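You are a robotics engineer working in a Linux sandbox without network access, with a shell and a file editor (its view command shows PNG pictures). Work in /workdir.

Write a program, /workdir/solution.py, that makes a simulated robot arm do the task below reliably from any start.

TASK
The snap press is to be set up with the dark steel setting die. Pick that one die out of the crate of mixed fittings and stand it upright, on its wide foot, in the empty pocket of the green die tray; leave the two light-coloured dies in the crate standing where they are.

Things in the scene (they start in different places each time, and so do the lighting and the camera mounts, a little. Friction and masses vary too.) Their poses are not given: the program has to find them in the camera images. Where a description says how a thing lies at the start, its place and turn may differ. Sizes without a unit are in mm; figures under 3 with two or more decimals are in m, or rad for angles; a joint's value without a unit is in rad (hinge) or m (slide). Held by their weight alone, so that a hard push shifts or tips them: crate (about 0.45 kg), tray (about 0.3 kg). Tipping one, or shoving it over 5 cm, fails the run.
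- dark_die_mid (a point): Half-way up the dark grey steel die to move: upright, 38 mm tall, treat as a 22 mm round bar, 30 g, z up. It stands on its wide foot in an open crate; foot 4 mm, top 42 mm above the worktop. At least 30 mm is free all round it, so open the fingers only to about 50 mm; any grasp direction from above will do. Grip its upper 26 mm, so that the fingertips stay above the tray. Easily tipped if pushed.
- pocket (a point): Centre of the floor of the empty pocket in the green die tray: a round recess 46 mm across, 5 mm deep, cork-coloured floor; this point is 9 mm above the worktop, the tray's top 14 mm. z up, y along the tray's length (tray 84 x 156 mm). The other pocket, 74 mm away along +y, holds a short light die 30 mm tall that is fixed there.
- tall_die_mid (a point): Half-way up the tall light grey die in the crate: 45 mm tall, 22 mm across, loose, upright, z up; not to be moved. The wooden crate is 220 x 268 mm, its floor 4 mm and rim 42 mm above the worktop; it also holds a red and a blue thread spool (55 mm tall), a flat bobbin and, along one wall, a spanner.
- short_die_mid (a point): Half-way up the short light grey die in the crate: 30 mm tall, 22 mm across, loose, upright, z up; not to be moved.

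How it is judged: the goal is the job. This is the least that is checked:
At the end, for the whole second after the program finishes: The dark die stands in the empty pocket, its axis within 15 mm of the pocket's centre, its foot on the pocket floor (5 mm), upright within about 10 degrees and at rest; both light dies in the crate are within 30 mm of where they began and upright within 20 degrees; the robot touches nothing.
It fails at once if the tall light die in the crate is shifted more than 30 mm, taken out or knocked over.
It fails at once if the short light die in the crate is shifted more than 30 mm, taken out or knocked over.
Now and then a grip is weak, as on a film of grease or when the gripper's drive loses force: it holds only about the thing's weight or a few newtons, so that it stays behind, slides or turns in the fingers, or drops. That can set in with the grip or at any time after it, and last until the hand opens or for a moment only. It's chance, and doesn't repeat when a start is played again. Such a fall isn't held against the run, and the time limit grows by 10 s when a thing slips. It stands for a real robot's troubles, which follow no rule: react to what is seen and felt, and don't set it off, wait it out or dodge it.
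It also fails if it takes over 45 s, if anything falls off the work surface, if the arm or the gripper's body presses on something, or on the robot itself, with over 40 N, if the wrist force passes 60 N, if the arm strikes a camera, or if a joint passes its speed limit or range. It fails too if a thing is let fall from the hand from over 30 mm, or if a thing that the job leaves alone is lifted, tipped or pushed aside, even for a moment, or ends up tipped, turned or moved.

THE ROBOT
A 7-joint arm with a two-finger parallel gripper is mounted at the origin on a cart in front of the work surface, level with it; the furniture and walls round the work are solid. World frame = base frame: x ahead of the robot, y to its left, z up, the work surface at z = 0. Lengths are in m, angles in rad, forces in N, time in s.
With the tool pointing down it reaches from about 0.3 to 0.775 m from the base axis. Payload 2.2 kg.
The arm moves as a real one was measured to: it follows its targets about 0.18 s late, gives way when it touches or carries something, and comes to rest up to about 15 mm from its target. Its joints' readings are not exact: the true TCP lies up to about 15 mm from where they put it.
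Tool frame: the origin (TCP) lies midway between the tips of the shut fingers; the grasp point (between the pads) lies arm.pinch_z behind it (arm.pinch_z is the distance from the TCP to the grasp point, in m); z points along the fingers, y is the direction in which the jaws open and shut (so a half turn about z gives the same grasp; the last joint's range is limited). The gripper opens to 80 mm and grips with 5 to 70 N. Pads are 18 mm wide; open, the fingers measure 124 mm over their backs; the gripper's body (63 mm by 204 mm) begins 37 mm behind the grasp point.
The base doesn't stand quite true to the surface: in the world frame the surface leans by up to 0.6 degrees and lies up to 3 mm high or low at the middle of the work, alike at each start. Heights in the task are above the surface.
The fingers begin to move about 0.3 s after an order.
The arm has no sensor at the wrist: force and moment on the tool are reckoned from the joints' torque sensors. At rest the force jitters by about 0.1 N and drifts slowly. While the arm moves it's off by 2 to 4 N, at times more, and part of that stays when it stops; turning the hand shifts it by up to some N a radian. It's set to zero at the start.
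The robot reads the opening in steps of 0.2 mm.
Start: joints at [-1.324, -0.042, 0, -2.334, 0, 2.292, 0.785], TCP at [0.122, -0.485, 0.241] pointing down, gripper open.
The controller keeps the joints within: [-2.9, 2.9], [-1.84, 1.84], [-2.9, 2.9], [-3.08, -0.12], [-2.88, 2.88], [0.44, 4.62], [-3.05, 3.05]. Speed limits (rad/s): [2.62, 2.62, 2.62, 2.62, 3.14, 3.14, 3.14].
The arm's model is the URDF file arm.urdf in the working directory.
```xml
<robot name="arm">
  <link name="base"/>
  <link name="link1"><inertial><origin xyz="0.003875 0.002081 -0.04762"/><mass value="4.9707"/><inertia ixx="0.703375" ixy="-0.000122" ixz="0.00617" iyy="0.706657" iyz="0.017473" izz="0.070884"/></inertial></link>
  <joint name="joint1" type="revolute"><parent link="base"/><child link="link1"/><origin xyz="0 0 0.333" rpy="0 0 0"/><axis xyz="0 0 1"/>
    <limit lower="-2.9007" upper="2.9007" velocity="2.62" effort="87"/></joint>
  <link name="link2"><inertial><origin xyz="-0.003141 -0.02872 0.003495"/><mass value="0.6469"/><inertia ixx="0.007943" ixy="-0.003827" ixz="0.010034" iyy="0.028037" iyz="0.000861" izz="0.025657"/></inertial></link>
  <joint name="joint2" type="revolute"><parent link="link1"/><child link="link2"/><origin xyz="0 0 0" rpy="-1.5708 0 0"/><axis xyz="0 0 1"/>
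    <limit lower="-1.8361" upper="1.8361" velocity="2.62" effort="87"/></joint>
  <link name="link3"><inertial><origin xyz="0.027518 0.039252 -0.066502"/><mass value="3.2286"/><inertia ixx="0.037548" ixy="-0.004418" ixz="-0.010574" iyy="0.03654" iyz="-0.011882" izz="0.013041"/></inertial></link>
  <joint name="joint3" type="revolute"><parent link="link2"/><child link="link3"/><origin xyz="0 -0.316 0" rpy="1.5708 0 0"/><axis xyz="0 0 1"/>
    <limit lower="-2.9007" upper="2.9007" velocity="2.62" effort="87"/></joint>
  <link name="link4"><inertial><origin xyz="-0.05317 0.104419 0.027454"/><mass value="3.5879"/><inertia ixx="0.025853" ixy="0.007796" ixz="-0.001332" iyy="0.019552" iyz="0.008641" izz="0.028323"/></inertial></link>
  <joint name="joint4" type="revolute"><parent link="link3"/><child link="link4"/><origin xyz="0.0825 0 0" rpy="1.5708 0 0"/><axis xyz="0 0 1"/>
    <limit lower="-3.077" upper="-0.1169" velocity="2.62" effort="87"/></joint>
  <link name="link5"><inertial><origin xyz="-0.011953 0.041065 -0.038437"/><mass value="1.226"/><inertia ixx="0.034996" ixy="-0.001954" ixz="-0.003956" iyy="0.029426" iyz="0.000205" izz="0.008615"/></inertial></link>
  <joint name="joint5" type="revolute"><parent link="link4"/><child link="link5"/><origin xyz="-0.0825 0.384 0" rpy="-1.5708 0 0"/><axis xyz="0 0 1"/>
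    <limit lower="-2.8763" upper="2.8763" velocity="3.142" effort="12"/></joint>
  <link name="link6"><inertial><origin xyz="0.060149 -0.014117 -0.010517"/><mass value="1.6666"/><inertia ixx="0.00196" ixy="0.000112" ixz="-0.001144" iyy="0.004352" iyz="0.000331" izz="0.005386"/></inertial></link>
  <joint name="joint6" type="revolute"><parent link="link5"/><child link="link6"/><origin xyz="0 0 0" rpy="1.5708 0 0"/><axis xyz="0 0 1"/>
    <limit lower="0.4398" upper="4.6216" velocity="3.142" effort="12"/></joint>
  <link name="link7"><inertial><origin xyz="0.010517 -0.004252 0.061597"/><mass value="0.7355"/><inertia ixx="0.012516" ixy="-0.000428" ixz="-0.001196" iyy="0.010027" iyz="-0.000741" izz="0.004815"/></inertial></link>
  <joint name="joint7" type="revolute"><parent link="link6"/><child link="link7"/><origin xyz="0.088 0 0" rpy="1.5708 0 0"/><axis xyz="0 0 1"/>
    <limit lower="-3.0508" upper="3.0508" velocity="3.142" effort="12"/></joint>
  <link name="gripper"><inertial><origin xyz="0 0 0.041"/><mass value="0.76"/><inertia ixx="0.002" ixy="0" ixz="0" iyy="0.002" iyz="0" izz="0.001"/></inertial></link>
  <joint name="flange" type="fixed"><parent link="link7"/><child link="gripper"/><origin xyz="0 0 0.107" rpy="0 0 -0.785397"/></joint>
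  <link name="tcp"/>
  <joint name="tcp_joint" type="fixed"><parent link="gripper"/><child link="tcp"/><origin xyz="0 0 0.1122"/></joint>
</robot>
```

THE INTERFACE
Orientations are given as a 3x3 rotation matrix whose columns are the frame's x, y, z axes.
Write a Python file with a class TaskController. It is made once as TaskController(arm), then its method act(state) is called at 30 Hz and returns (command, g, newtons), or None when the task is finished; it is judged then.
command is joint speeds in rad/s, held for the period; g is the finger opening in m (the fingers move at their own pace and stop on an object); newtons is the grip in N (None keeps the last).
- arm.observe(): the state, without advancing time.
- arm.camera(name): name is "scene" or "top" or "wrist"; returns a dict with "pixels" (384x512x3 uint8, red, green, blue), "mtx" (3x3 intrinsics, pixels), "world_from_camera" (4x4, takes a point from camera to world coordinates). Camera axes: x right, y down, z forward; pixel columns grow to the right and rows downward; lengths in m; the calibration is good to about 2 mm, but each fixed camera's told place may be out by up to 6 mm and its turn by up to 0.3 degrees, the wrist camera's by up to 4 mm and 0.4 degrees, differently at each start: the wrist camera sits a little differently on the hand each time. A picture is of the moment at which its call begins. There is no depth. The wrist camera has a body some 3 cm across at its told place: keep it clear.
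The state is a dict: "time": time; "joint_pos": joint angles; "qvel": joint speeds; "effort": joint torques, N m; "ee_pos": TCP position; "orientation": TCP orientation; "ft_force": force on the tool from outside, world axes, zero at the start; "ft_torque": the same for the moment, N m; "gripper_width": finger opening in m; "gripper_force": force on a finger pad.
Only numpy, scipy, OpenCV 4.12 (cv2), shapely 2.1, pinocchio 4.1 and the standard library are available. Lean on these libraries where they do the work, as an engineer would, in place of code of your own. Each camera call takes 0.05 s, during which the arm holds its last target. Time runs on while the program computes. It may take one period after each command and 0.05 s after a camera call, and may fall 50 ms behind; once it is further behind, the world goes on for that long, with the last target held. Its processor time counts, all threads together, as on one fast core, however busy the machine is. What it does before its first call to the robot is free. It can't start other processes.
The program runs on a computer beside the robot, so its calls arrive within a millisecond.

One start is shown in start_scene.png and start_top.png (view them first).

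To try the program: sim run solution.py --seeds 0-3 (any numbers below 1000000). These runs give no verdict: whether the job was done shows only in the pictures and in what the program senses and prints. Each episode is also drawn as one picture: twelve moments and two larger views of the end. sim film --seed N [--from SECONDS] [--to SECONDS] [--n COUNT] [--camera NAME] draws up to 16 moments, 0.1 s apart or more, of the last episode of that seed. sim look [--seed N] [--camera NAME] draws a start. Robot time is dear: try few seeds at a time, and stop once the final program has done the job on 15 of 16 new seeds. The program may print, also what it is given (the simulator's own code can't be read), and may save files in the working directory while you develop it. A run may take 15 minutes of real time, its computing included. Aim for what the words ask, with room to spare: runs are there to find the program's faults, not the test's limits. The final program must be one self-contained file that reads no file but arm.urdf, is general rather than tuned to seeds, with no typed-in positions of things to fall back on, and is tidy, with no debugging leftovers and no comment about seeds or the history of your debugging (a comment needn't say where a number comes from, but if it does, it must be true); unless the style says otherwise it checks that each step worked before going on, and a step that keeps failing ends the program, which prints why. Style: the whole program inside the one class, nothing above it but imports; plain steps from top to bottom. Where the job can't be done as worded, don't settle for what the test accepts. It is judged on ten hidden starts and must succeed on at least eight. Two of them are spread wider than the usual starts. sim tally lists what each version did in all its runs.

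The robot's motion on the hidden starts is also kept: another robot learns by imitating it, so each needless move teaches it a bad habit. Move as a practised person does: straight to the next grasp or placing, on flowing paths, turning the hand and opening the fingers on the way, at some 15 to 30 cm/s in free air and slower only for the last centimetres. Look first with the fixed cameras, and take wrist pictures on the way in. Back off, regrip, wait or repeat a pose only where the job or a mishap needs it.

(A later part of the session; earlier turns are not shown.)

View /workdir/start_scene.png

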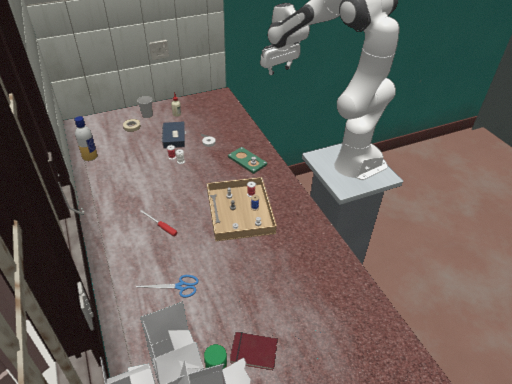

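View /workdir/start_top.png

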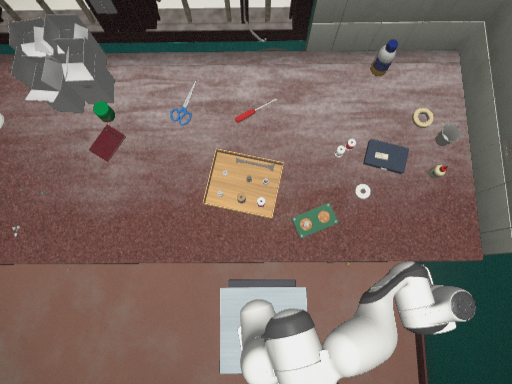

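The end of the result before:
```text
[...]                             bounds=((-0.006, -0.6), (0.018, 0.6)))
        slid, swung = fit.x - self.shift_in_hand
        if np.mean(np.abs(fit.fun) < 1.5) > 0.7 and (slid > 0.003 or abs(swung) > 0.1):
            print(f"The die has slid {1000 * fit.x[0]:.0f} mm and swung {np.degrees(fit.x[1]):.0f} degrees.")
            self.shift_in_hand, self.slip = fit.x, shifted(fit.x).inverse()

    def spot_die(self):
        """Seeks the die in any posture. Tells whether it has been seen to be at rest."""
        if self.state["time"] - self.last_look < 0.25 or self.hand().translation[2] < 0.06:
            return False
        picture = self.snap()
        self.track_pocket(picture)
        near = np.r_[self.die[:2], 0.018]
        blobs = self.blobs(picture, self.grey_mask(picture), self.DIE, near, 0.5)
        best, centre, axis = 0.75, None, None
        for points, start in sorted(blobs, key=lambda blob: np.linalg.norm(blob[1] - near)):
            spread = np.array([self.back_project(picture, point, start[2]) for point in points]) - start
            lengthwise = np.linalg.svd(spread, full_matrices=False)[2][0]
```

```bash
cd /workdir && sim run solution.py --seeds 1004-1007
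```

```text
seed 1004: ran (10.37 s)
  peaks (forces smoothed over 0.04 s; joint_speed as a share of its limit): {'wrist_N': 7.67, 'joint_speed': 0.26}
  printed:
    The dark die stands in the pocket.
seed 1005: ran (11.15 s)
  peaks (forces smoothed over 0.04 s; joint_speed as a share of its limit): {'wrist_N': 2.21, 'joint_speed': 0.25}
  printed:
    The dark die stands in the pocket.
seed 1006: ran (10.92 s)
  peaks (forces smoothed over 0.04 s; joint_speed as a share of its limit): {'wrist_N': 8.23, 'joint_speed': 0.26}
  printed:
    The dark die stands in the pocket.
seed 1007: ran (11.12 s)
  peaks (forces smoothed over 0.04 s; joint_speed as a share of its limit): {'wrist_N': 6.69, 'joint_speed': 0.27}
  printed:
    The dark die stands in the pocket.
seed 1004 drawn, picture: /workdir/pics/film_33_1004.png
seed 1005 drawn, picture: /workdir/pics/film_33_1005.png
seed 1006 drawn, picture: /workdir/pics/film_33_1006.png
seed 1007 drawn, picture: /workdir/pics/film_33_1007.png
4 run
```

View /workdir/pics/film_33_1004.png

View /workdir/pics/film_33_1005.png

View /workdir/pics/film_33_1006.png

View /workdir/pics/film_33_1007.png

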